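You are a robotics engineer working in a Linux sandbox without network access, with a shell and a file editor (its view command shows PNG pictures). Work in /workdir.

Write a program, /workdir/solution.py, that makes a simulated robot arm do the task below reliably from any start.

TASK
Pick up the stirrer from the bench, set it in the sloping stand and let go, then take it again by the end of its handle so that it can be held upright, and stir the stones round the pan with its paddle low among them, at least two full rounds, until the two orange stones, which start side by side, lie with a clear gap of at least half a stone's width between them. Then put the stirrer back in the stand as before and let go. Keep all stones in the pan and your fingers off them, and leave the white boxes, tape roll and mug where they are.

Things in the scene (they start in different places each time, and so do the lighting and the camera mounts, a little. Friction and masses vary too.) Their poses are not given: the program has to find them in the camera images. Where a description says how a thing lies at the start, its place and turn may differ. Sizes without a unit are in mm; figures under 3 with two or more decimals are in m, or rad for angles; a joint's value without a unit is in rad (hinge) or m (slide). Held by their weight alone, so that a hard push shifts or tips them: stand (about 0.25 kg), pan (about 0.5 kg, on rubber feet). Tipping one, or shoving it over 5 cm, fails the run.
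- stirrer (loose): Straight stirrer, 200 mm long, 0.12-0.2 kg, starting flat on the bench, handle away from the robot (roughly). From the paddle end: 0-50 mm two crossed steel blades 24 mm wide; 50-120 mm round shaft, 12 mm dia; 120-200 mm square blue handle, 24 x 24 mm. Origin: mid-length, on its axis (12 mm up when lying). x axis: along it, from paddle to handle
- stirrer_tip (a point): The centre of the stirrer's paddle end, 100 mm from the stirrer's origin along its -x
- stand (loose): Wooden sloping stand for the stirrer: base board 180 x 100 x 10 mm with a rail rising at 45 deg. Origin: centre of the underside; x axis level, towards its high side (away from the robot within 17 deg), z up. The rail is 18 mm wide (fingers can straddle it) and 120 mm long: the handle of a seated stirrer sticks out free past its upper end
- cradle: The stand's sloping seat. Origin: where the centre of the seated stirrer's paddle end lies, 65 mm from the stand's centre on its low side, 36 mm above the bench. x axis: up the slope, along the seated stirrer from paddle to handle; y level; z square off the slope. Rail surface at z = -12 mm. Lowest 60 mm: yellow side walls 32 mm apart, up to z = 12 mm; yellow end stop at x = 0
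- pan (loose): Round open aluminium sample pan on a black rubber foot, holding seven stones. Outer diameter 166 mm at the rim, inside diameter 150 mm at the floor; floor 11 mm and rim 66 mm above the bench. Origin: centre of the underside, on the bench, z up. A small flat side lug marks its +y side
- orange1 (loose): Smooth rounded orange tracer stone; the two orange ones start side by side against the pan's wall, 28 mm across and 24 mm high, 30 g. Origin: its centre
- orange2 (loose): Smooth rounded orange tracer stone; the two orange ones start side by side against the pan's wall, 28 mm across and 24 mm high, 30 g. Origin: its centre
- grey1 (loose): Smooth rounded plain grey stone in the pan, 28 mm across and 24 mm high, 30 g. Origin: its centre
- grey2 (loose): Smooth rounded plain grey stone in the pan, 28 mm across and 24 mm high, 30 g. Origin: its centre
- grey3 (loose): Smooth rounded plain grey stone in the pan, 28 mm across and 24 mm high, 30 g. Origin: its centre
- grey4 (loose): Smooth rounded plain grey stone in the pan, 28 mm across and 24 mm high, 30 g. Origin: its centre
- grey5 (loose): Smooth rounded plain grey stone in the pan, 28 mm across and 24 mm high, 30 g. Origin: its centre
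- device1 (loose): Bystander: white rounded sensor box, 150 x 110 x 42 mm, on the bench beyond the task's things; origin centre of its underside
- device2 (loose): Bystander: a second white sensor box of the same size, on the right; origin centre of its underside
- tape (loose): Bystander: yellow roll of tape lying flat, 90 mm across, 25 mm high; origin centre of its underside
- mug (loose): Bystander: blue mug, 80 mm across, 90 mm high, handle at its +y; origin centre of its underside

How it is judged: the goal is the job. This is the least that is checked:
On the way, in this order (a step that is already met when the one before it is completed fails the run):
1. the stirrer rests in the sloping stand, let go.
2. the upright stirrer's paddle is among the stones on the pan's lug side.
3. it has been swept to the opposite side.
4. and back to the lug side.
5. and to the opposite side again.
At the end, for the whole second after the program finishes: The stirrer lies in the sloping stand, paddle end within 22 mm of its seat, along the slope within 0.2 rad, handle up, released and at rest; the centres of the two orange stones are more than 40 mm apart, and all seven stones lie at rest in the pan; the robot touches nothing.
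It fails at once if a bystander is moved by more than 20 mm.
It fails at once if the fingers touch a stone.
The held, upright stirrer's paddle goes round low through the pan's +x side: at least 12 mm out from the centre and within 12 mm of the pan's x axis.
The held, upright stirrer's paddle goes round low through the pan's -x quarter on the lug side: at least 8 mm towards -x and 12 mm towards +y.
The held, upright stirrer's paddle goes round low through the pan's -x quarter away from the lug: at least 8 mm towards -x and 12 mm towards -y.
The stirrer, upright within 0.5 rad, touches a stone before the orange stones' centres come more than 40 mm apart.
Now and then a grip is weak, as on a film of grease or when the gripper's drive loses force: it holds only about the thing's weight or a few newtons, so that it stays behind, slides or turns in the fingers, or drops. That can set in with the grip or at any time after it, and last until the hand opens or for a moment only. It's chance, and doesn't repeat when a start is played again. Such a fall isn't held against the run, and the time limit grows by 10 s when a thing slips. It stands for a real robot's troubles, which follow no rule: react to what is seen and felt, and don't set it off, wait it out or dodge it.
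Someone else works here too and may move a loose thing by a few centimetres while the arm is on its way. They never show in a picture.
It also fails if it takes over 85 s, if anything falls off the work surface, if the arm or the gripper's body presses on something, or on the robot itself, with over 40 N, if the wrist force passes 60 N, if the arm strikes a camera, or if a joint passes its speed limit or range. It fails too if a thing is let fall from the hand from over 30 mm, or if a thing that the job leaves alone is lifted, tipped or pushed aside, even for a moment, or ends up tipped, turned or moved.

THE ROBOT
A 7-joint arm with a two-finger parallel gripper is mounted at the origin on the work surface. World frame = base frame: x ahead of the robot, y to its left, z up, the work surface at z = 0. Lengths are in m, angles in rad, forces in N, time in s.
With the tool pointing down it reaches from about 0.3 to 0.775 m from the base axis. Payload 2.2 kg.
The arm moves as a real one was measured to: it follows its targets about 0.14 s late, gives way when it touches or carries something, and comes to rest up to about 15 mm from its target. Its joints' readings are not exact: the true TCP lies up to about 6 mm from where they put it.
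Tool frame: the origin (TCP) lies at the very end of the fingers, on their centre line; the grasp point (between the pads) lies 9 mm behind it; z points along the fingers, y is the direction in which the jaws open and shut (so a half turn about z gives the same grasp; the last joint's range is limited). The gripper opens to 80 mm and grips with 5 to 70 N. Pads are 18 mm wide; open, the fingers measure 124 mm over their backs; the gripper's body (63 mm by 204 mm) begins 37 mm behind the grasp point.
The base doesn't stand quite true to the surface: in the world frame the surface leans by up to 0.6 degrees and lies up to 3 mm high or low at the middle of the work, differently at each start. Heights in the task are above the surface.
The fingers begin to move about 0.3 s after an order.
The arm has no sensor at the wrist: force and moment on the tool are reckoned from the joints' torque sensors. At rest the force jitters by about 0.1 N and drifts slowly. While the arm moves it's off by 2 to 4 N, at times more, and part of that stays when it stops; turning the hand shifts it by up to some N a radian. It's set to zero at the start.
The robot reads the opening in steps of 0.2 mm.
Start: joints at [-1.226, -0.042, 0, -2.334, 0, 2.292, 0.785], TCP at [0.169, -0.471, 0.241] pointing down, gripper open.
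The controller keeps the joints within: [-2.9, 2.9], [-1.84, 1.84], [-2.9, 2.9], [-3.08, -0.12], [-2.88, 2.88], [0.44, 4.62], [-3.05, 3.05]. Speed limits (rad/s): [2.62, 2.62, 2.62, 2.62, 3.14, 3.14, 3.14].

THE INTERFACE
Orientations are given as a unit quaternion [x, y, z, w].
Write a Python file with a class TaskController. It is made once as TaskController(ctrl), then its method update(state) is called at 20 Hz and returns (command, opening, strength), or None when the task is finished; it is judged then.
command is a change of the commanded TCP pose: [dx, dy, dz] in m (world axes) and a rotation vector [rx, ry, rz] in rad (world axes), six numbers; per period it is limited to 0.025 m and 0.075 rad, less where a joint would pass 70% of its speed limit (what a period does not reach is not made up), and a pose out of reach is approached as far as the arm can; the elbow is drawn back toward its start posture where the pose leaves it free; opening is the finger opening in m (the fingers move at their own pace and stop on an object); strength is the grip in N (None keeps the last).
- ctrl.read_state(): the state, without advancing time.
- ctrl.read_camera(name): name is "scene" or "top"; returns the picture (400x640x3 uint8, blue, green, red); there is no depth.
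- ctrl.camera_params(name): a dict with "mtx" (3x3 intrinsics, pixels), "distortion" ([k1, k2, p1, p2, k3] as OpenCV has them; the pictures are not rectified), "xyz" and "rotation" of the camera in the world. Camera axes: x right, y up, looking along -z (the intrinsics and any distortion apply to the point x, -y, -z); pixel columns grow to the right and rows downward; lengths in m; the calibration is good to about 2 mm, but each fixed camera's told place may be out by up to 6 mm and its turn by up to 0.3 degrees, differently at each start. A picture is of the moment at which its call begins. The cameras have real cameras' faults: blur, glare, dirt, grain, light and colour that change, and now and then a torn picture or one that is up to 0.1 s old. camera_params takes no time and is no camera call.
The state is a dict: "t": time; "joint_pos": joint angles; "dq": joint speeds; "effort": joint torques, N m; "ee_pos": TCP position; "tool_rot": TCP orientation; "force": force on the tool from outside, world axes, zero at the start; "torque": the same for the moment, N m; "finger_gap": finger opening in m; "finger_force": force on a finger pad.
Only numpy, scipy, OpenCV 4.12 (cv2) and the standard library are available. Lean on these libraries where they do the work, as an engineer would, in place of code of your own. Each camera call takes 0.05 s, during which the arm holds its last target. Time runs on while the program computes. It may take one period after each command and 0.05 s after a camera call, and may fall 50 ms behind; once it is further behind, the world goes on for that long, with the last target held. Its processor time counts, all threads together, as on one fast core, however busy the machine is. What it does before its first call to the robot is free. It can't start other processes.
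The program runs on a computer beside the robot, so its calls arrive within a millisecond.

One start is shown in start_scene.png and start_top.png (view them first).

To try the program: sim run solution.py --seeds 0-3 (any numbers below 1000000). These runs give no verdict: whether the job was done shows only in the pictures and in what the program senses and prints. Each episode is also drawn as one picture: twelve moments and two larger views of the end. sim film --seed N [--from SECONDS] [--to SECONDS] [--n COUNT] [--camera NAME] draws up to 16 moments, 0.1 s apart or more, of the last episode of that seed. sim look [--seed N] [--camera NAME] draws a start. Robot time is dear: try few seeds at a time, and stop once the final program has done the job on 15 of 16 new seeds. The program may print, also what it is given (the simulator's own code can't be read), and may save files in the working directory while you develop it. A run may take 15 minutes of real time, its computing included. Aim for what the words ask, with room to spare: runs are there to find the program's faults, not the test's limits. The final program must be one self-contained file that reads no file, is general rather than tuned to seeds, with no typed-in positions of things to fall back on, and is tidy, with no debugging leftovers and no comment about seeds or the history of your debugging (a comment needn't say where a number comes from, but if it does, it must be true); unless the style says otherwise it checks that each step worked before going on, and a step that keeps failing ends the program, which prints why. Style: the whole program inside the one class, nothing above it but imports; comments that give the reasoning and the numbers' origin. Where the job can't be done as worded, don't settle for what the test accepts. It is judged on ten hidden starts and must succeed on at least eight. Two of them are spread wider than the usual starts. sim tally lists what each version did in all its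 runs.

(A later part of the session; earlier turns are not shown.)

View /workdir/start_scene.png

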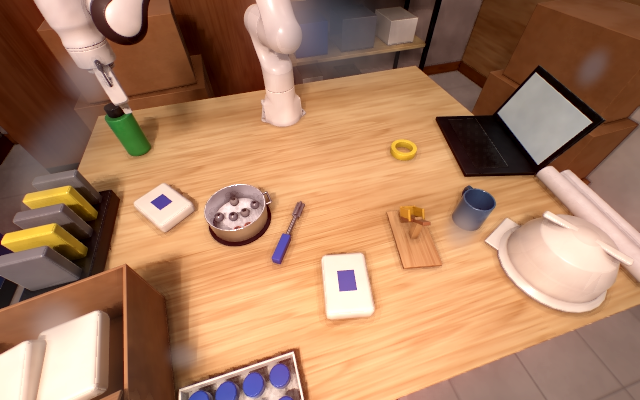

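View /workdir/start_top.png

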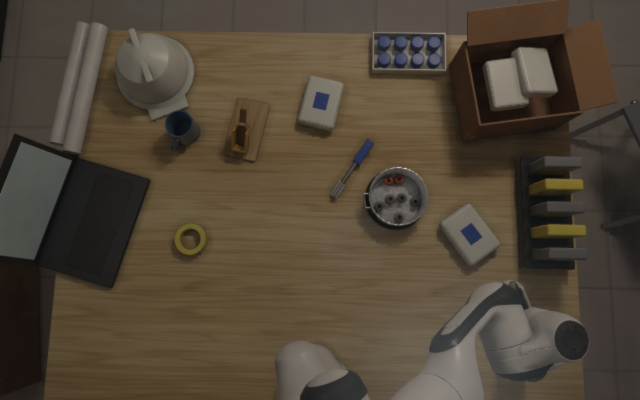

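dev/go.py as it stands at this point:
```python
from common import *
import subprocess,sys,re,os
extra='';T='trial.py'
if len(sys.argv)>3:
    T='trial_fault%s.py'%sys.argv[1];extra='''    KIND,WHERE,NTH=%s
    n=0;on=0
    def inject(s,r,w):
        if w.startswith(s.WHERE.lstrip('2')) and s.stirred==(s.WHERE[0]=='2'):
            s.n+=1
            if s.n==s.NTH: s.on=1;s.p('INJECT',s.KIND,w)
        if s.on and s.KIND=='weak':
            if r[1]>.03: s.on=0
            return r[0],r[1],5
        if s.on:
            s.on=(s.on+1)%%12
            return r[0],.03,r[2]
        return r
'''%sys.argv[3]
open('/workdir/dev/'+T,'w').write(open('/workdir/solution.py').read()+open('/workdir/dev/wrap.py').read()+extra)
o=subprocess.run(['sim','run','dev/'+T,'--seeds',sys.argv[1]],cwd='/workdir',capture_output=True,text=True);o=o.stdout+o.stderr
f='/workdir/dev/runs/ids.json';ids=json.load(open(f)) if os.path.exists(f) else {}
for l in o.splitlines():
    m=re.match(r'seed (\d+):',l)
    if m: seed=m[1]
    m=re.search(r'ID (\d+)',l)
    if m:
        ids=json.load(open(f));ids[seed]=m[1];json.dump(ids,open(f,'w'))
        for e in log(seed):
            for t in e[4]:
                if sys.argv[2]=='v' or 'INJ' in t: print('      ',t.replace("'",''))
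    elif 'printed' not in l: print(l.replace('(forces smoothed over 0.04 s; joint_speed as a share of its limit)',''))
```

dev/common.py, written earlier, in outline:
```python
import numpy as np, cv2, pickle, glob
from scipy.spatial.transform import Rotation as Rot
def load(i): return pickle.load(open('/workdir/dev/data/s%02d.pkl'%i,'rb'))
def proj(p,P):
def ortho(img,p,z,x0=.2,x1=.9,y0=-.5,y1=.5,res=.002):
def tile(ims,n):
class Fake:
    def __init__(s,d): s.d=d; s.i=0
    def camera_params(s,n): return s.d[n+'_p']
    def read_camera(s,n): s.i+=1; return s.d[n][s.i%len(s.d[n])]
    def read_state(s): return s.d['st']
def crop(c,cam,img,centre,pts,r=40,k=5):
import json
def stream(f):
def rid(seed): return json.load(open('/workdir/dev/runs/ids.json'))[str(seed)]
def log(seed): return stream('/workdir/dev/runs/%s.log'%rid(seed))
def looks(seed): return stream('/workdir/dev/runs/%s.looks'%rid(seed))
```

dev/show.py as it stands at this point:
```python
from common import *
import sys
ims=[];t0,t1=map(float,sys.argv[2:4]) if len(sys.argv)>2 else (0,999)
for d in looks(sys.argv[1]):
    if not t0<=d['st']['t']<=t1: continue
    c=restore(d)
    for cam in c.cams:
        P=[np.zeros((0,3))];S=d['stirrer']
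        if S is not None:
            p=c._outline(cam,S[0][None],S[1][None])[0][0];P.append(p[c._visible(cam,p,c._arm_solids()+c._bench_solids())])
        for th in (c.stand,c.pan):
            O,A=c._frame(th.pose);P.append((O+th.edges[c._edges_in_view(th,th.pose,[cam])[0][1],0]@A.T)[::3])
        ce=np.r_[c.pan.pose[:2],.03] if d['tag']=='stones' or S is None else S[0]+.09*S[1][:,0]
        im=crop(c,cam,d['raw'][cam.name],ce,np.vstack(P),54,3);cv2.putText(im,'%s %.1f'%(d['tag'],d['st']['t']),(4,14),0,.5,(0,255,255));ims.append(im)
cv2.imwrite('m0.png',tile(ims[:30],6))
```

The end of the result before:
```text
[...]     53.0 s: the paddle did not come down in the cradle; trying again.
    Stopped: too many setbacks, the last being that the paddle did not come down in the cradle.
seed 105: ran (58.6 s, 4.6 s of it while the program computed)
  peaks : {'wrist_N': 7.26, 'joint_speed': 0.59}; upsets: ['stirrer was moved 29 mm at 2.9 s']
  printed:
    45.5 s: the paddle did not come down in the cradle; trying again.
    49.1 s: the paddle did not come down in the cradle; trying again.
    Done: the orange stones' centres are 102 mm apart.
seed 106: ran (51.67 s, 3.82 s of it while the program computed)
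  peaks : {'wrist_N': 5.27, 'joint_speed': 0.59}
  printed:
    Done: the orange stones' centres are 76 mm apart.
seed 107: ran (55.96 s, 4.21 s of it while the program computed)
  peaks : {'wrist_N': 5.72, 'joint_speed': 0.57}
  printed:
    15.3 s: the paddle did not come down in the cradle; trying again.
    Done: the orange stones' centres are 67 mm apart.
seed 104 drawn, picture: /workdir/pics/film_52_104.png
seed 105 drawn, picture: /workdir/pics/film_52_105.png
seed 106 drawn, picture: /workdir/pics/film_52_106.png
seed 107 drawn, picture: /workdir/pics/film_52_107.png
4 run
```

```bash
cd /workdir/dev; export OMP_NUM_THREADS=1; cat fz.py tr.py; cd ..; sim film --seed 104 --from 41.5 --to 45 --n 8 --camera scene; cd dev; python3 go.py 104-105 v | cut -c1-170
```

```text
from common import *
import sys
ims=[]
for f,u,v in zip(*[iter(sys.argv[2:])]*3):
    a=cv2.imread(f);u=int(u);v=int(v);r=int(sys.argv[1])
    for i in range(a.shape[0]//225*4): ims.append(cv2.resize(a[i//4*225+v-r:i//4*225+v+r,i%4*300+u-r:i%4*300+u+r],(240,240),interpolation=cv2.INTER_CUBIC))
cv2.imwrite('m0.png',tile(ims,8))
from common import *
import sys
np.set_printoptions(precision=1)
for st,tg,r,w,_,S in log(sys.argv[1])[::int(sys.argv[4])]:
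    if float(sys.argv[2])<=st['t']<=float(sys.argv[3]):
        R=Rot.from_quat(st['tool_rot']).as_matrix()*[1,-1,-1]
        print('%.2f'%st['t'],w,tg[:3]*1e3,(st['ee_pos']+.009*R[:,2]-tg[:3])*1e3,(Rot.from_matrix(R)*Rot.from_euler('ZXY',tg[3:]).inv()).as_rotvec()*57,'F',st['force'],'%.1f %.0f'%(st['finger_gap']*1e3,st['finger_force']))
picture: /workdir/pics/part_2_104.png
seed 104: ran (56.6 s, 4.9 s of it while the program computed)
  peaks : {'wrist_N': 5.07, 'joint_speed': 0.55}
       0.3 seated False [-45.   79.4  11.1] [0.076 0.783 0.185] [0.73/84, 0.69/84, 0.32/83, 0.24/44]
       0.3 grasp [ 0.612 -0.05   0.012  0.075  0.     0.25 ] 0.168 ang 0.25 0.06 cost 0.6 [0.73/84, 0.69/84, 0.32/83, 0.24/44]
       6.9 felt 0.0118 None
       9.3 hold drift [0. 0. 0.] slips 0 pt [168.5   0.   -0.8] ang 0.250 fits [0.69/12, 0.34/68, 0.68/12] off [ 0.   0.  -0.8]
       10.7 hold drift [-1.3  1.7  1.8] slips 0 pt [168.5   0.   -0.8] ang 0.240 fits [0.66/19, 0.43/64, 0.65/20] off [ 0.   0.  -0.8]
       12.1 hold drift [-1.8  2.2 -2.9] slips 0 pt [166.9   0.   -3.7] ang 0.240 fits [0.70/17, 0.47/62, 0.69/19] off [-1.8  2.2 -3.7]
       14.3 felt 0.1545 [ 0.477 -0.147  0.038]
       15.8 seated True [-1.4 -5.9  4.4] [0.085 0.077 0.016] [0.67/37]
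       15.8 seated True [-1.4 -5.9  4.4] [0.085 0.077 0.016] [0.67/37]
       15.8 grasp [ 0.607 -0.165  0.157 -0.095  0.     0.441] 0.182 ang 1.15 0.06 cost 0.0 [0.67/37]
       21.2 hold drift [-1.7  2.1  2.1] slips 0 pt [182.4   0.   -0.9] ang 1.154 fits [0.55/26, 0.45/66, 0.53/27] off [-1.8  2.2 -3.7]
       21.2 orange ([[34.0, -44.0], [50.0, -24.0]], 26)
       23.5 hold drift [-1.  -2.8  1.1] slips 0 pt [182.4   0.   -0.9] ang 1.152 fits [0.67/36, 0.62/65, 0.65/46] off [-1.8  2.2 -3.7]
       25.7 felt 0.1901 [0.478 0.143 0.008]
       28.8 hold drift [ 0.7 -4.5  3.4] slips 0 pt [182.4   0.   -0.9] ang 1.153 fits [0.62/36, 0.57/64, 0.61/44] off [-1.8  2.2 -3.7]
       31.0 hold drift [ 0.4 -4.4  3.2] slips 0 pt [182.4   0.   -0.9] ang 1.136 fits [0.64/37, 0.61/63, 0.59/48] off [-1.8  2.2 -3.7]
       33.2 hold drift [ 1.3 -4.7  4.5] slips 0 pt [182.4   0.   -0.9] ang 1.121 fits [0.60/44, 0.60/64, 0.57/52] off [-1.8  2.2 -3.7]
       35.3 hold drift [ 1.8 -5.8  4.2] slips 0 pt [182.4   0.   -0.9] ang 1.132 fits [0.61/46, 0.59/65, 0.59/53] off [-1.8  2.2 -3.7]
       37.5 hold drift [ 1.3 -4.5  3.5] slips 0 pt [182.4   0.   -0.9] ang 1.134 fits [0.63/40, 0.58/64, 0.60/46] off [-1.8  2.2 -3.7]
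       40.0 orange ([[28.0, -56.0], [62.0, 14.0]], 78)
       40.1 hold drift [ 0.5  0.6 -0.1] slips 1 pt [187.6   0.    1.3] ang 0.905 fits [0.54/36, 0.45/68, 0.61/34] off [-1.8  2.2 -3.7]
       41.3 hold drift [-3.5  0.2  2.2] slips 1 pt [187.6   0.    1.3] ang 0.907 fits [0.65/41, 0.63/62, 0.64/44] off [-5.3  2.3 -1.5]
       43.1 felt 0.2573 [ 0.488 -0.149  0.07 ]
       44.3 hold drift [-1.1  0.   1.3] slips 1 pt [187.6   0.    1.3] ang 0.900 fits [0.66/42, 0.61/63, 0.63/45] off [-5.3  2.3 -1.5]
       44.6 hold drift [-0.4  0.6 -0.1] slips 1 pt [187.6   0.    1.3] ang 0.902 fits [0.66/42, 0.62/63, 0.64/46] off [-5.3  2.3 -1.5]
       45.8 hold drift [0.2 0.3 0.5] slips 1 pt [187.6   0.    1.3] ang 0.912 fits [0.66/41, 0.63/62, 0.64/46] off [-5.1  2.6 -1. ]
       47.0 felt 0.258 [ 0.489 -0.146  0.07 ]
       48.3 hold drift [-1.   0.1  1.3] slips 1 pt [187.6   0.    1.3] ang 0.909 fits [0.65/42, 0.62/63, 0.61/45] off [-5.1  2.6 -1. ]
       48.6 hold drift [-0.7 -0.1  0.5] slips 1 pt [187.6   0.    1.3] ang 0.908 fits [0.66/42, 0.61/63, 0.63/45] off [-5.1  2.6 -1. ]
       49.7 hold drift [-0.2  0.2 -0.3] slips 1 pt [187.6   0.    1.3] ang 0.913 fits [0.65/41, 0.63/62, 0.64/45] off [-5.3  2.8 -1.3]
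       51.0 felt 0.2576 [ 0.487 -0.152  0.07 ]
       52.3 hold drift [-1.1 -1.5  1.6] slips 1 pt [187.6   0.    1.3] ang 0.914 fits [0.66/42, 0.63/63, 0.62/47] off [-5.3  2.8 -1.3]
       52.6 hold drift [-0.5 -0.2  0.6] slips 1 pt [187.6   0.    1.3] ang 0.920 fits [0.65/42, 0.62/63, 0.63/45] off [-5.3  2.8 -1.3]
       53.7 hold drift [-0.2 -0.2  0.3] slips 1 pt [187.6   0.    1.3] ang 0.942 fits [0.65/41, 0.63/62, 0.64/46] off [-5.6  2.6 -1. ]
       55.1 felt 0.2574 [ 0.486 -0.148  0.07 ]
       55.2 END
       55.3 orange ([[62.0, 14.0], [28.0, -56.0]], 78)
    43.2 s: the paddle did not come down in the cradle; trying again.
    47.1 s: the paddle did not come down in the cradle; trying again.
    51.1 s: the paddle did not come down in the cradle; trying again.
    Stopped: too many setbacks, the last being that the paddle did not come down in the cradle.
    END 55.3 orange ([[62.0, 14.0], [28.0, -56.0]], 78) | moved [0, 0, 0, 0, 0] | 15.8 seated True [-1.4 -5.9  4.4] [0.085 0.077 0.016] ['0.67/37']
seed 105: ran (51.3 s, 3.55 s of it while the program computed)
  peaks : {'wrist_N': 7.24, 'joint_speed': 0.59}; upsets: ['stirrer was moved 29 mm at 2.9 s']
       0.3 seated False [-74.3 297.6  40.3] [-0.224  0.764 -0.54 ] [0.65/85, 0.60/85, 0.23/84, 0.13/42]
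       0.3 grasp [ 0.57  -0.087  0.012 -0.558  0.     0.25 ] 0.136 ang 0.25 0.06 cost 0.0 [0.65/85, 0.60/85, 0.23/84, 0.13/42]
       3.6 grasp [ 0.59  -0.068  0.012 -0.557  0.     0.25 ] 0.136 ang 0.25 0.06 cost 0.0 [-0.12/37, 0.42/85, 0.66/38]
       6.7 felt 0.0155 None
       9.2 hold drift [-0.3  0.9  3.7] slips 0 pt [135.2   0.   -0.7] ang 0.250 fits [0.67/23, 0.44/71, 0.65/25] off [ 0.   0.  -4.6]
       11.4 hold drift [-1.7  2.1  0. ] slips 0 pt [135.2   0.   -0.7] ang 0.240 fits [0.52/29, 0.37/68, 0.52/30] off [ 0.   0.  -4.6]
       12.5 hold drift [-1.6  0.3 -2.3] slips 0 pt [133.7   0.   -3. ] ang 0.246 fits [0.63/27, 0.47/67, 0.64/28] off [-1.6  0.3 -6.9]
       14.8 felt 0.1312 [ 0.541 -0.312  0.039]
       16.4 seated True [ 1.2 -0.5  2.9] [-0.009  0.049  0.009] [0.63/38]
       16.4 seated True [ 1.2 -0.5  2.9] [-0.009  0.049  0.009] [0.63/38]
       16.4 grasp [ 0.672 -0.309  0.161  0.024  0.     0.213] 0.182 ang 0.95 0.06 cost 0.2 [0.63/38]
       22.1 hold drift [-0.9  2.5 -0.6] slips 0 pt [182.    0.   -0.6] ang 0.942 fits [0.39/28, 0.27/67, 0.22/34] off [-1.6  0.3 -6.9]
       22.1 orange ([[48.0, 26.0], [52.0, -2.0]], 28)
       25.4 hold drift [ 5.1 -0.9  1.5] slips 0 pt [182.    0.   -0.6] ang 0.941 fits [0.64/39, 0.51/70, 0.63/43] off [-1.6  0.3 -6.9]
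       27.6 felt 0.1921 [0.472 0.335 0.01 ]
       30.8 hold drift [ 6.  -1.   2.4] slips 0 pt [182.    0.   -0.6] ang 0.955 fits [0.62/41, 0.49/69, 0.57/44] off [-1.6  0.3 -6.9]
       33.1 hold drift [ 5.3 -0.8  2.3] slips 0 pt [182.    0.   -0.6] ang 0.954 fits [0.60/37, 0.50/68, 0.59/42] off [-1.6  0.3 -6.9]
       35.2 hold drift [ 5.3 -1.1  2.4] slips 0 pt [182.    0.   -0.6] ang 0.939 fits [0.61/41, 0.50/67, 0.62/42] off [-1.6  0.3 -6.9]
       37.4 hold drift [ 6.1 -0.9  2. ] slips 0 pt [182.    0.   -0.6] ang 0.938 fits [0.60/41, 0.49/68, 0.60/45] off [-1.6  0.3 -6.9]
       39.5 hold drift [5.4 0.  2.6] slips 0 pt [182.    0.   -0.6] ang 0.940 fits [0.61/41, 0.50/68, 0.57/46] off [-1.6  0.3 -6.9]
       43.1 orange ([[8.0, 62.0], [50.0, -36.0]], 107)
       43.2 hold drift [-1.   1.5 -1. ] slips 0 pt [182.    0.   -0.6] ang 0.929 fits [0.59/35, 0.48/68, 0.60/39] off [-1.6  0.3 -6.9]
       44.9 hold drift [0. 0. 0.] slips 0 pt [182.    0.   -0.6] ang 0.929 fits [0.34/19, 0.24/65, 0.34/21] off [-1.6  0.3 -6.9]
       47.5 felt 0.1979 [ 0.544 -0.313  0.038]
       49.8 MOVED stand [ 4.   0.5 -1.2]
       49.8 seated True [ 2.   1.3 -2.9] [-0.049  0.001  0.005] [0.64/43]
       49.8 seated True [ 2.   1.3 -2.9] [-0.049  0.001  0.005] [0.64/43]
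       49.8 orange ([[8.0, 62.0], [50.0, -36.0]], 107)
       49.8 END
       50.0 orange ([[8.0, 62.0], [50.0, -36.0]], 107)
    Done: the orange stones' centres are 107 mm apart.
    END 50.0 orange ([[8.0, 62.0], [50.0, -36.0]], 107) | moved [4, 0, 0, 0, 0] | 49.8 seated True [ 2.   1.3 -2.9] [-0.049  0.001  0.005] ['0.64/43']
seed 104 drawn, picture: /workdir/pics/film_54_104.png
seed 105 drawn, picture: /workdir/pics/film_54_105.png
2 run
```

```bash
cd /workdir/dev; export OMP_NUM_THREADS=1; for s in 104 105; do cp runs/$(python3 -c "from common import *;print(rid($s))").looks keep/miss$s.lk; done; python3 show.py 104 37 48; python3 tr.py 104 37 43.3 2; cp m0.png m1.png;  python3 fz.py 40 ../pics/part_2_104.png 130 115
```

View /workdir/dev/m1.png

View /workdir/dev/m0.png

```text
37.05 stir/stir_spell/sweep/move [490.9 155.  198.8] [ -7.3 -17.5   1. ] [ 0.1 -0.2 -0.2] F [ 0.4 -0.5 -1. ] 24.2 67
37.15 stir/stir_spell/sweep/move [491.2 160.4 198.8] [ -2.9 -13.7   0.5] [ 0.  -0.1  0.1] F [ 0.2  0.5 -1.6] 24.2 67
37.25 stir/stir_spell/sweep/settle [491.2 160.4 198.8] [-0.6 -4.4  0. ] [-0.1 -0.1  0.1] F [ 0.6  0.2 -2.5] 24.2 67
37.35 stir/stir_spell/move [491.2 160.4 198.8] [-0.3  0.5 -0.2] [ 0.1 -0.1  0.3] F [ 0.3  0.7 -2. ] 24.2 67
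37.72 stir/stir_spell/move [488.3 158.6 199.3] [ 2.   0.9 -1.2] [-0.1  0.1 -0.1] F [ 0.6  0.4 -2.6] 24.2 67
37.82 stir/stir_spell/move [486.3 157.4 205. ] [ 4.8  3.1 -6.1] [ 0.2 -0.1  0. ] F [ 0.6  0.8 -2.3] 24.2 67
37.92 stir/stir_spell/move [486.3 157.4 213. ] [  3.3   0.5 -13.2] [-0.3  0.1 -0.2] F [ 0.6  0.2 -2.5] 24.2 67
38.02 stir/stir_spell/move [486.3 157.4 220.7] [  2.4   0.8 -15.5] [ 0.1  0.1 -0. ] F [ 0.6  1.  -2.7] 24.2 67
38.12 stir/travel/move [486.3 157.4 223.8] [ 1.6 -0.8 -9.4] [-0.2  0.  -0.1] F [ 1.  -0.1 -2.1] 24.2 67
38.22 stir/travel/move [486.3 157.4 230.3] [ 1.4 -0.2 -7.1] [ 0.1 -0.2 -0. ] F [ 0.5 -0.2 -1.3] 24.2 67
38.32 stir/travel/move [486.3 157.4 248.3] [  1.   -0.3 -20.9] [-0.  -0.2  0. ] F [ 0.3  0.7 -2.6] 24.2 67
38.42 stir/travel/move [486.3 156.7 277.1] [ -0.1  -0.4 -45.2] [-0.1  0.4 -0.3] F [-0.6 -0.1 -5.1] 24.2 67
38.52 stir/travel/move [486.4 150.2 305.9] [  3.2   7.5 -56.1] [-0.   0.4 -0.7] F [-0.7  1.7 -4.5] 24.2 67
38.62 stir/travel/move [486.5 132.2 323.9] [  4.6  22.7 -43.2] [-0.3  0.4 -2.7] F [ 0.7  2.  -2. ] 24.2 67
38.72 stir/travel/move [486.7 102.7 330.4] [  3.5  44.5 -18.8] [ 0.2 -0.2 -4.1] F [-0.7  3.3 -0.3] 24.2 67
38.82 stir/travel/move [486.9  67.4 331.1] [ 2.  58.7 -1.4] [-0.1 -0.5 -5.9] F [-0.1  5.3  2. ] 24.2 67
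38.92 stir/travel/move [487.1  32.8 331.1] [ 2.9 61.5  2.2] [-0.5 -0.  -6.3] F [-0.   3.7 -0.6] 24.2 67
39.02 stir/travel/move [487.4   0.3 331.1] [ 4.6 57.5  0.2] [ 0.2  0.1 -6.3] F [-0.2  1.9 -2.9] 24.2 67
39.12 stir/travel/move [487.6 -30.3 331.1] [ 2.1 50.5 -0.2] [-0.4  0.4 -6.3] F [ 0.1  0.5 -1.6] 24.2 67
39.22 stir/travel/move [487.7 -59.3 331.1] [ 0.8 51.3  1.5] [ 0.4  0.1 -5.6] F [-0.   2.7 -0.6] 24.2 67
39.32 stir/travel/move [487.9 -87.2 331.1] [-0.6 48.   0.8] [-0.1  0.3 -5.5] F [-0.7  1.8 -1. ] 24.2 67
39.42 stir/travel/move [ 488.1 -114.4  331.1] [ 0.3 47.6  0.4] [ 0.5  0.2 -5.2] F [-0.2  2.4 -0.4] 24.2 67
39.52 stir/travel/move [ 488.3 -137.2  331.1] [-0.6 42.6 -0.1] [ 0.   0.1 -4.6] F [ 0.5  1.7 -1.3] 24.2 67
39.62 stir/travel/move [ 488.3 -147.6  331.1] [-2.4 27.1 -0.8] [ 0.5  0.3 -3.4] F [ 0.3  3.4 -2. ] 24.2 67
39.72 stir/travel/move [ 488.4 -150.1  331.1] [-2.3  6.4  0.7] [-0.  -0.  -1.3] F [-1.  -0.3 -1.1] 24.2 67
39.82 stir/settle [ 488.4 -150.1  331.1] [-2.  -1.5  0.5] [ 0.1  0.  -0.8] F [-1.1  1.1 -1.6] 24.2 67
39.92 seat/move [ 488.3 -150.1  330.7] [-1.5 -0.  -0.8] [0.2 0.3 0.3] F [-0.7  1.5 -1.9] 24.2 67
40.39 seat/move [ 488.2 -150.1  327.1] [ 0.4 -1.5  4.4] [ 0.4  1.  -0.3] F [-1.3 -0.1 -1.3] 24.2 67
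40.49 seat/move [ 487.8 -150.1  317.2] [ 0.9  1.  12.8] [0.6 3.2 0.3] F [-1.5 -0.2 -0.8] 24.2 67
40.59 seat/move [ 487.2 -150.   302.5] [ 3.  -0.1 25. ] [0.7 5.  0. ] F [-0.7  0.8  1.7] 24.2 67
40.69 seat/move [ 486.6 -149.9  288.6] [ 3.3 -0.4 28.1] [1.1 5.9 0.2] F [ 0.6 -0.2  0.3] 24.2 67
40.79 seat/move [ 486.3 -149.9  280.5] [ 2.6  1.2 21. ] [0.6 4.3 0.2] F [0.1 2.  0.5] 24.2 67
40.89 seat/move [ 486.2 -149.9  277.9] [-0.9  0.6  7. ] [ 0.4  2.7 -0.2] F [-0.8  1.9 -0.3] 24.2 67
40.99 seat/move [ 486.2 -149.9  277.7] [-1.1 -0.7 -0.4] [-0.2  1.2  0.1] F [-1.1 -0.1 -1. ] 24.2 67
41.09 seat/settle [ 486.2 -149.9  277.7] [1.1 2.  0.5] [ 0.2  0.3 -0. ] F [-0.4  0.4 -1.1] 24.2 67
41.19 seat/settle [ 486.2 -149.9  277.7] [ 0.5  1.2 -0.1] [-0.   0.4  0.2] F [ 0.8  0.9 -1.4] 24.2 67
41.57 seat/move [ 486.4 -149.9  277.1] [-0.4 -0.5  0.1] [ 0.2  0.2 -0.2] F [-0.7 -0.5 -1. ] 24.2 67
41.67 seat/move [ 488.4 -150.   273.2] [-1.6  1.8  4.3] [0.  0.1 0.2] F [-0.5  1.2 -0.8] 24.2 67
41.77 seat/move [ 489.6 -150.   270.6] [-3.4 -0.1  5.7] [ 0.2  0.1 -0.1] F [-0.5  0.4 -0.4] 24.2 67
41.87 seat/settle [ 489.6 -150.   270.6] [-3.  -0.7  2.7] [0.1 0.1 0.1] F [-0.9 -0.2 -1. ] 24.2 67
41.97 seat/settle [ 489.6 -150.   270.6] [-1.1  1.8  0. ] [0.3 0.2 0. ] F [-1.   0.9 -1. ] 24.2 67
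42.07 seat/settle [ 489.6 -150.   270.6] [ 0.3  1.8 -1.1] [-0.   0.3  0.2] F [-0.3  1.3 -1.3] 24.2 67
42.17 seat/settle [ 489.6 -150.   270.6] [ 0.1  0.6 -1.1] [ 0.1  0.3 -0. ] F [-0.4  1.4 -0.9] 24.2 67
42.27 seat/settle [ 489.6 -150.   270.6] [ 0.1  0.4 -1. ] [-0.   0.3  0.1] F [-0.3  1.7 -1.1] 24.2 67
42.37 seat/settle [ 489.6 -150.   270.6] [-0.1 -0.  -1.1] [ 0.   0.3 -0.1] F [-0.4  1.5 -1.1] 24.2 67
42.47 seat/settle [ 489.6 -150.   270.6] [-0.2 -0.  -1.2] [-0.   0.3  0. ] F [-0.1  1.4 -1.2] 24.2 67
42.57 seat/feel_down/feel_down/move [ 489.6 -150.   267.6] [-0.   0.4  1.9] [ 0.1  0.2 -0. ] F [ 0.2  1.7 -1.1] 24.2 67
42.67 seat/feel_down/feel_down/move [ 489.6 -150.   264.6] [-0.  -0.4  5.1] [-0.   0.1 -0. ] F [ 0.4  1.7 -0.7] 24.2 67
42.77 seat/feel_down/feel_down/move [ 489.6 -150.   261.6] [ 0.  -0.6  6.8] [0.1 0.  0. ] F [0.5 1.3 0.1] 24.2 67
42.87 seat/feel_down/feel_down/move [ 489.6 -150.   258.6] [0.1 0.1 6.5] [0.1 0.  0. ] F [0.5 0.9 0.3] 24.2 67
42.97 seat/feel_down/feel_down/move [ 489.6 -150.   255.6] [0.  0.6 5.7] [0.  0.1 0.1] F [0.4 1.7 0.3] 24.2 67
43.07 seat/feel_down/feel_down/halt [ 489.6 -150.   258.8] [0.3 0.  0. ] [-0.  0. -0.] F [-0.5  2.6  4.5] 24.2 67
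43.27 recover/move [ 491.2 -150.1  259.6] [ 0.   0.1 -0.4] [ 0. -0. -0.] F [-2.   2.2  3.1] 24.2 67
```

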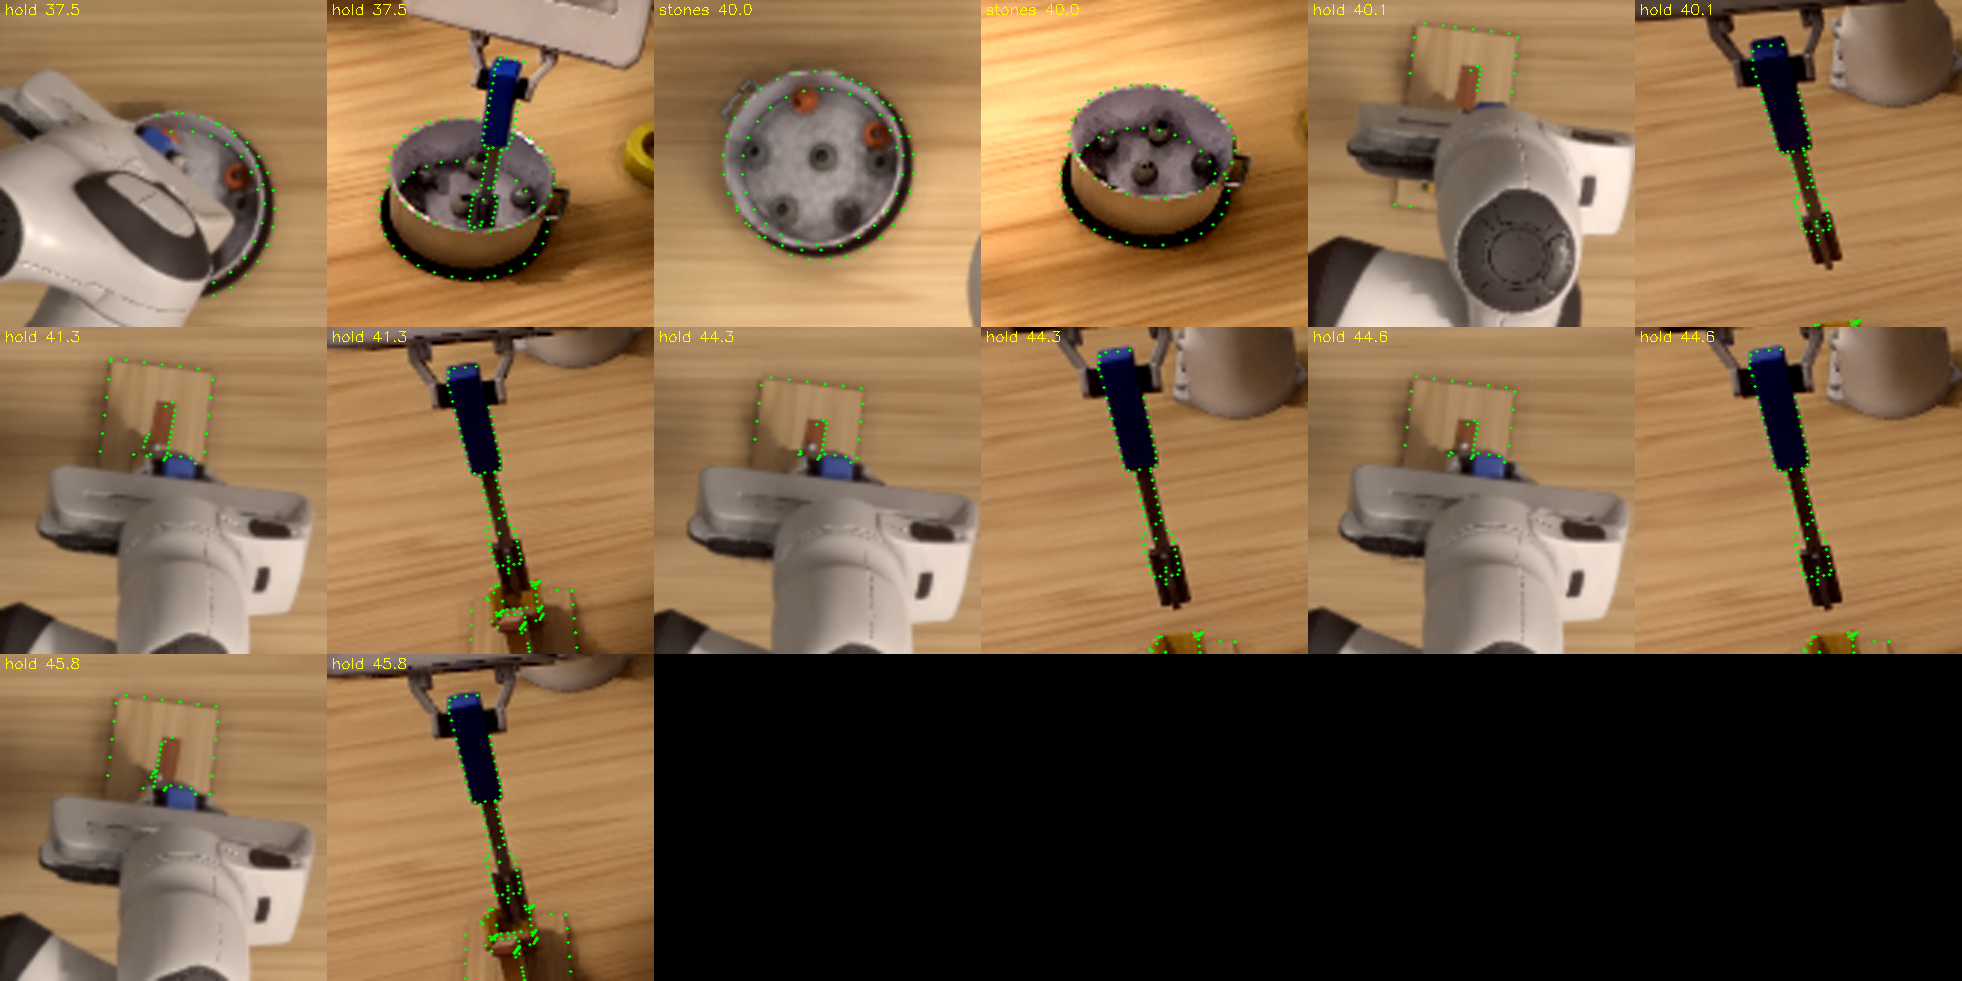

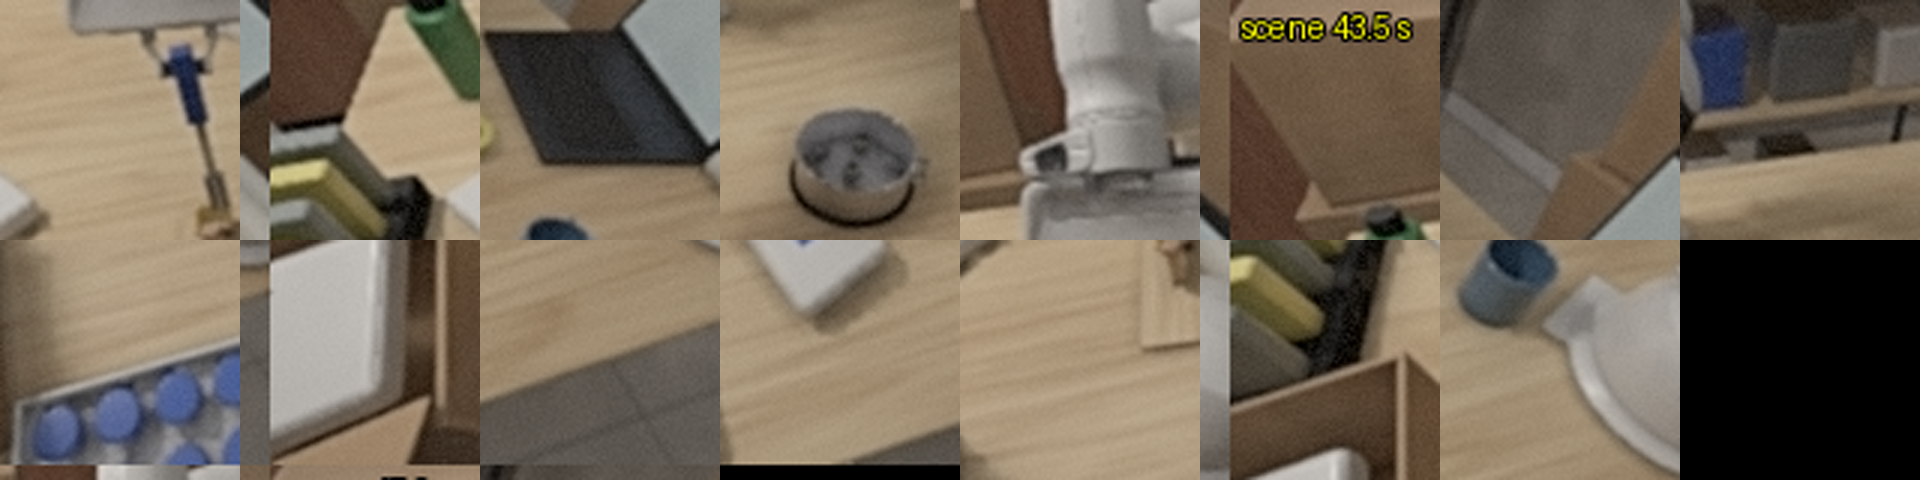

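```bash
cd /workdir/dev; export OMP_NUM_THREADS=1; python3 show.py 105 11 45; cp m0.png m1.png; (python3 go.py 101 v > o101.txt); python3 go.py 107 v > o107.txt; cut -c1-160 o101.txt o107.txt; for s in 101 107; do cp runs/$(python3 -c "from common import *;print(rid($s))").looks keep/miss$s.lk; done; ls keep runs/*.looks; cat t3.py
```

View /workdir/dev/m1.png

```text
seed 101: ran (54.67 s, 4.07 s of it while the program computed)
  peaks : {'wrist_N': 4.85, 'joint_speed': 0.52}
       0.3 seated False [ -19.3 -217.3  -14.6] [0.01  0.785 0.024] [0.68/85, 0.64/85, 0.23/80, 0.18/47]
       0.3 grasp [ 0.573  0.061  0.017  0.085 -0.14   0.25 ] 0.136 ang 0.25 0.06 cost 0.8 [0.68/85, 0.64/85, 0.23/80, 0.18/47]
       7.0 felt 0.0163 None
       9.3 hold drift [-1.8 -1.7  0.9] slips 0 pt [136.2   0.    4.2] ang 0.258 fits [0.64/29, 0.46/75, 0.64/29] off [ 0.   0.  -0.4]
       11.0 hold drift [-1.4 -0.6 -1.1] slips 0 pt [136.2   0.    4.2] ang 0.264 fits [0.65/43, 0.51/76, 0.64/45] off [ 0.   0.  -0.4]
       12.2 hold drift [-0.3 -2.2 -0.6] slips 0 pt [135.6   0.    3.2] ang 0.269 fits [0.66/43, 0.52/75, 0.65/43] off [-0.3 -2.2 -1. ]
       14.5 felt 0.1331 [0.43  0.267 0.034]
       16.1 seated True [-0.6  2.4  0.7] [-0.008  0.037 -0.012] [0.69/42]
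       16.1 seated True [-0.6  2.4  0.7] [-0.008  0.037 -0.012] [0.69/42]
       16.1 grasp [0.56  0.275 0.16  0.044 0.    0.402] 0.182 ang 1.15 0.06 cost 0.0 [0.69/42]
       21.5 hold drift [-2.  -0.4  2. ] slips 0 pt [181.8   0.   -0.8] ang 1.152 fits [0.61/30, 0.44/70, 0.61/30] off [-0.3 -2.2 -1. ]
       21.5 orange ([[26.0, -48.0], [44.0, -30.0]], 25)
       24.2 hold drift [-1.3  4.  -1. ] slips 0 pt [181.8   0.   -0.8] ang 1.159 fits [0.59/33, 0.43/65, 0.58/34] off [-0.3 -2.2 -1. ]
       26.3 felt 0.1929 [ 0.573 -0.162  0.011]
       29.6 hold drift [-1.4  4.2  0.7] slips 0 pt [181.8   0.   -0.8] ang 1.164 fits [0.55/27, 0.35/63, 0.55/31] off [-0.3 -2.2 -1. ]
       29.6 MOVED pan [-0.5 -4.   0. ]
       31.8 hold drift [-0.6  4.5  0.5] slips 0 pt [181.8   0.   -0.8] ang 1.168 fits [0.57/29, 0.38/63, 0.57/32] off [-0.3 -2.2 -1. ]
       33.9 hold drift [-1.4  3.8  1. ] slips 0 pt [181.8   0.   -0.8] ang 1.151 fits [0.55/29, 0.36/63, 0.58/34] off [-0.3 -2.2 -1. ]
       36.0 hold drift [-1.9  5.2  0.9] slips 0 pt [181.8   0.   -0.8] ang 1.143 fits [0.57/29, 0.38/63, 0.56/30] off [-0.3 -2.2 -1. ]
       38.1 hold drift [-1.2  5.4  0.6] slips 0 pt [181.8   0.   -0.8] ang 1.152 fits [0.56/28, 0.39/63, 0.56/33] off [-0.3 -2.2 -1. ]
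       41.1 orange ([[64.0, -6.0], [8.0, -62.0]], 79)
       41.2 hold drift [-0.4 -0.7  0. ] slips 0 pt [181.8   0.   -0.8] ang 1.143 fits [0.63/37, 0.49/69, 0.63/37] off [-0.3 -2.2 -1. ]
       42.5 hold drift [-0.1  0.8  0.5] slips 0 pt [181.8   0.   -0.8] ang 1.133 fits [0.63/30, 0.45/71, 0.62/32] off [-0.4 -1.4 -0.5]
       44.5 felt 0.2345 [0.434 0.267 0.06 ]
       45.7 hold drift [ 0.9  0.4 -1.1] slips 0 pt [181.8   0.   -0.8] ang 1.133 fits [0.60/33, 0.46/72, 0.61/34] off [-0.4 -1.4 -0.5]
       46.0 hold drift [ 0.3 -0.5 -1.7] slips 0 pt [181.8   0.   -0.8] ang 1.127 fits [0.60/33, 0.46/73, 0.61/34] off [-0.4 -1.4 -0.5]
       47.1 hold drift [ 0.2  0.3 -0.4] slips 0 pt [181.8   0.   -0.8] ang 1.129 fits [0.62/30, 0.45/71, 0.61/32] off [-0.2 -1.1 -0.9]
       49.6 felt 0.21 [0.433 0.271 0.035]
       53.1 MOVED stand [8.3 0.7 0.5]
       53.1 seated True [-2.6 -1.6  2. ] [0.08  0.027 0.003] [0.69/45]
       53.1 seated True [-2.6 -1.6  2. ] [0.08  0.027 0.003] [0.69/45]
       53.1 orange ([[64.0, -6.0], [8.0, -62.0]], 79)
       53.1 END
       53.4 orange ([[64.0, -6.0], [8.0, -62.0]], 79)
    44.6 s: the paddle did not come down in the cradle; trying again.
    Done: the orange stones' centres are 79 mm apart.
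    END 53.4 orange ([[64.0, -6.0], [8.0, -62.0]], 79) | moved [8, 4, 0, 0, 0] | 53.1 seated True [-2.6 -1.6  2. ] [0.08  0.027 0.003] ['0.69/45']
seed 101 drawn, picture: /workdir/pics/film_55_101.png
1 run
seed 107: ran (52.55 s, 3.7 s of it while the program computed)
  peaks : {'wrist_N': 5.69, 'joint_speed': 0.57}
       0.3 seated False [ 28.6 272.7 -62.6] [-0.236  0.761 -0.569] [0.71/85, 0.67/85, 0.34/85, 0.31/45]
       0.3 grasp [ 0.592 -0.099  0.012 -0.449  0.     0.25 ] 0.136 ang 0.25 0.06 cost 0.0 [0.71/85, 0.67/85, 0.34/85, 0.31/45]
       6.7 felt 0.0128 None
       9.2 hold drift [-2.2 -3.7 -2. ] slips 0 pt [135.7   0.   -0.8] ang 0.251 fits [0.63/23, 0.37/70, 0.64/26] off [ 0.   0.  -1.8]
       11.5 hold drift [-1.8 -3.3 -4.6] slips 0 pt [135.7   0.   -0.8] ang 0.254 fits [0.61/27, 0.43/64, 0.62/28] off [ 0.   0.  -1.8]
       12.7 hold drift [ 2.1 -3.5 -4.3] slips 0 pt [139.1   0.   -5. ] ang 0.246 fits [0.62/23, 0.45/63, 0.59/26] off [ 2.1 -3.5 -6.1]
       13.5 hold drift [-0.5 -0.2 -2.7] slips 0 pt [139.1   0.   -5. ] ang 0.249 fits [0.65/22, 0.48/63, 0.65/24] off [ 1.6 -3.8 -8.8]
       16.1 felt 0.1309 [ 0.449 -0.32   0.036]
       17.8 seated True [-0.5  1.4  4.6] [-0.167  0.071  0.01 ] [0.65/34]
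       17.8 seated True [-0.5  1.4  4.6] [-0.167  0.071  0.01 ] [0.65/34]
       17.8 grasp [ 0.579 -0.297  0.158  0.156  0.     0.436] 0.182 ang 1.15 0.06 cost 0.0 [0.65/34]
       23.3 hold drift [0.5 3.  0.6] slips 0 pt [182.3   0.   -0. ] ang 1.164 fits [0.60/28, 0.39/71, 0.40/36] off [ 1.6 -3.8 -8.8]
       23.3 orange ([[-52.0, 18.0], [-56.0, -8.0]], 26)
       26.1 hold drift [-1.3  2.2  0.6] slips 0 pt [182.3   0.   -0. ] ang 1.182 fits [0.64/36, 0.53/66, 0.62/40] off [ 1.6 -3.8 -8.8]
       28.3 felt 0.187 [0.423 0.206 0.005]
       31.5 hold drift [ 3.4 -2.8  4.7] slips 0 pt [182.3   0.   -0. ] ang 1.193 fits [0.60/36, 0.45/70, 0.46/48] off [ 1.6 -3.8 -8.8]
       33.7 hold drift [ 2.9 -2.1  5.2] slips 0 pt [182.3   0.   -0. ] ang 1.188 fits [0.60/35, 0.45/65, 0.60/39] off [ 1.6 -3.8 -8.8]
       33.7 MOVED pan [0.9 4.  0. ]
       35.9 hold drift [ 3.1 -1.7  5.2] slips 0 pt [182.3   0.   -0. ] ang 1.180 fits [0.59/34, 0.46/66, 0.59/39] off [ 1.6 -3.8 -8.8]
       38.1 hold drift [ 3.5 -2.5  4.4] slips 0 pt [182.3   0.   -0. ] ang 1.181 fits [0.59/32, 0.47/65, 0.58/35] off [ 1.6 -3.8 -8.8]
       40.2 hold drift [ 3.2 -2.5  4.5] slips 0 pt [182.3   0.   -0. ] ang 1.190 fits [0.59/36, 0.48/65, 0.60/36] off [ 1.6 -3.8 -8.8]
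       43.2 orange ([[-50.0, 36.0], [-46.0, -40.0]], 76)
       43.3 hold drift [-0.8  2.6  0.6] slips 0 pt [182.3   0.   -0. ] ang 1.179 fits [0.59/36, 0.47/68, 0.62/36] off [ 1.6 -3.8 -8.8]
       44.8 hold drift [-0.7  1.9  1.9] slips 0 pt [182.3   0.   -0. ] ang 1.178 fits [0.59/29, 0.35/74, 0.38/35] off [ 0.9 -1.9 -6.9]
       47.4 felt 0.2124 [ 0.456 -0.318  0.035]
       51.1 seated True [ 1.8  0.3 -4.6] [ 0.024  0.009 -0.008] [0.64/33]
       51.1 seated True [ 1.8  0.3 -4.6] [ 0.024  0.009 -0.008] [0.64/33]
       51.1 orange ([[-50.0, 36.0], [-46.0, -40.0]], 76)
       51.1 END
       51.2 orange ([[-50.0, 36.0], [-46.0, -40.0]], 76)
    Done: the orange stones' centres are 76 mm apart.
    END 51.2 orange ([[-50.0, 36.0], [-46.0, -40.0]], 76) | moved [0, 4, 0, 0, 0] | 51.1 seated True [ 1.8  0.3 -4.6] [ 0.024  0.009 -0.008] ['0.64/33']
seed 107 drawn, picture: /workdir/pics/film_56_107.png
1 run
runs/02245.looks
runs/03643.looks
runs/08051.looks
runs/10843.looks
runs/16896.looks
runs/17813.looks
runs/23582.looks
runs/25119.looks
runs/34374.looks
runs/37420.looks
runs/39202.looks
runs/48399.looks
runs/48601.looks
runs/50279.looks
runs/58124.looks
runs/62708.looks
runs/65107.looks
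runs/86168.looks
runs/90427.looks

keep:
10.looks
2.looks
3.looks
4.looks
5.looks
6.looks
7.looks
8.looks
9.looks
miss101.lk
miss104.lk
miss105.lk
miss107.lk
standing11.lk
from common import *
import sys
from multiprocessing import Pool
def one(a):
    f,d=a;o='%s %5.1f'%(f[5:-6],d['st']['t'])
    for da,ds in((0,0),(.15,0),(-.15,0),(.4,0),(0,.013)):
        c=restore(d);c.hold.angle-=da;c.hold.point=c.hold.point-[ds,0,0];c.hold.slips=0;c.hold.match=.6
        try: r=c._see_hold(False);o+=' | %d %.2f %5.2f %3.0f'%(c.hold.slips,c.hold.match,c.hold.angle-d['hold']['angle'],1e3*(c.hold.point-d['hold']['point'])[0])+(' %-18s'%(r*1e3).round(1) if da==ds==0 else '')
        except Exception as e: o+=' | NOT SEEN        '
    return o
J=[(f,d) for f in sorted(glob.glob('keep/*.looks')) for d in stream(f) if d['tag']=='hold']
print('\n'.join(Pool(4).map(one,J)))
```

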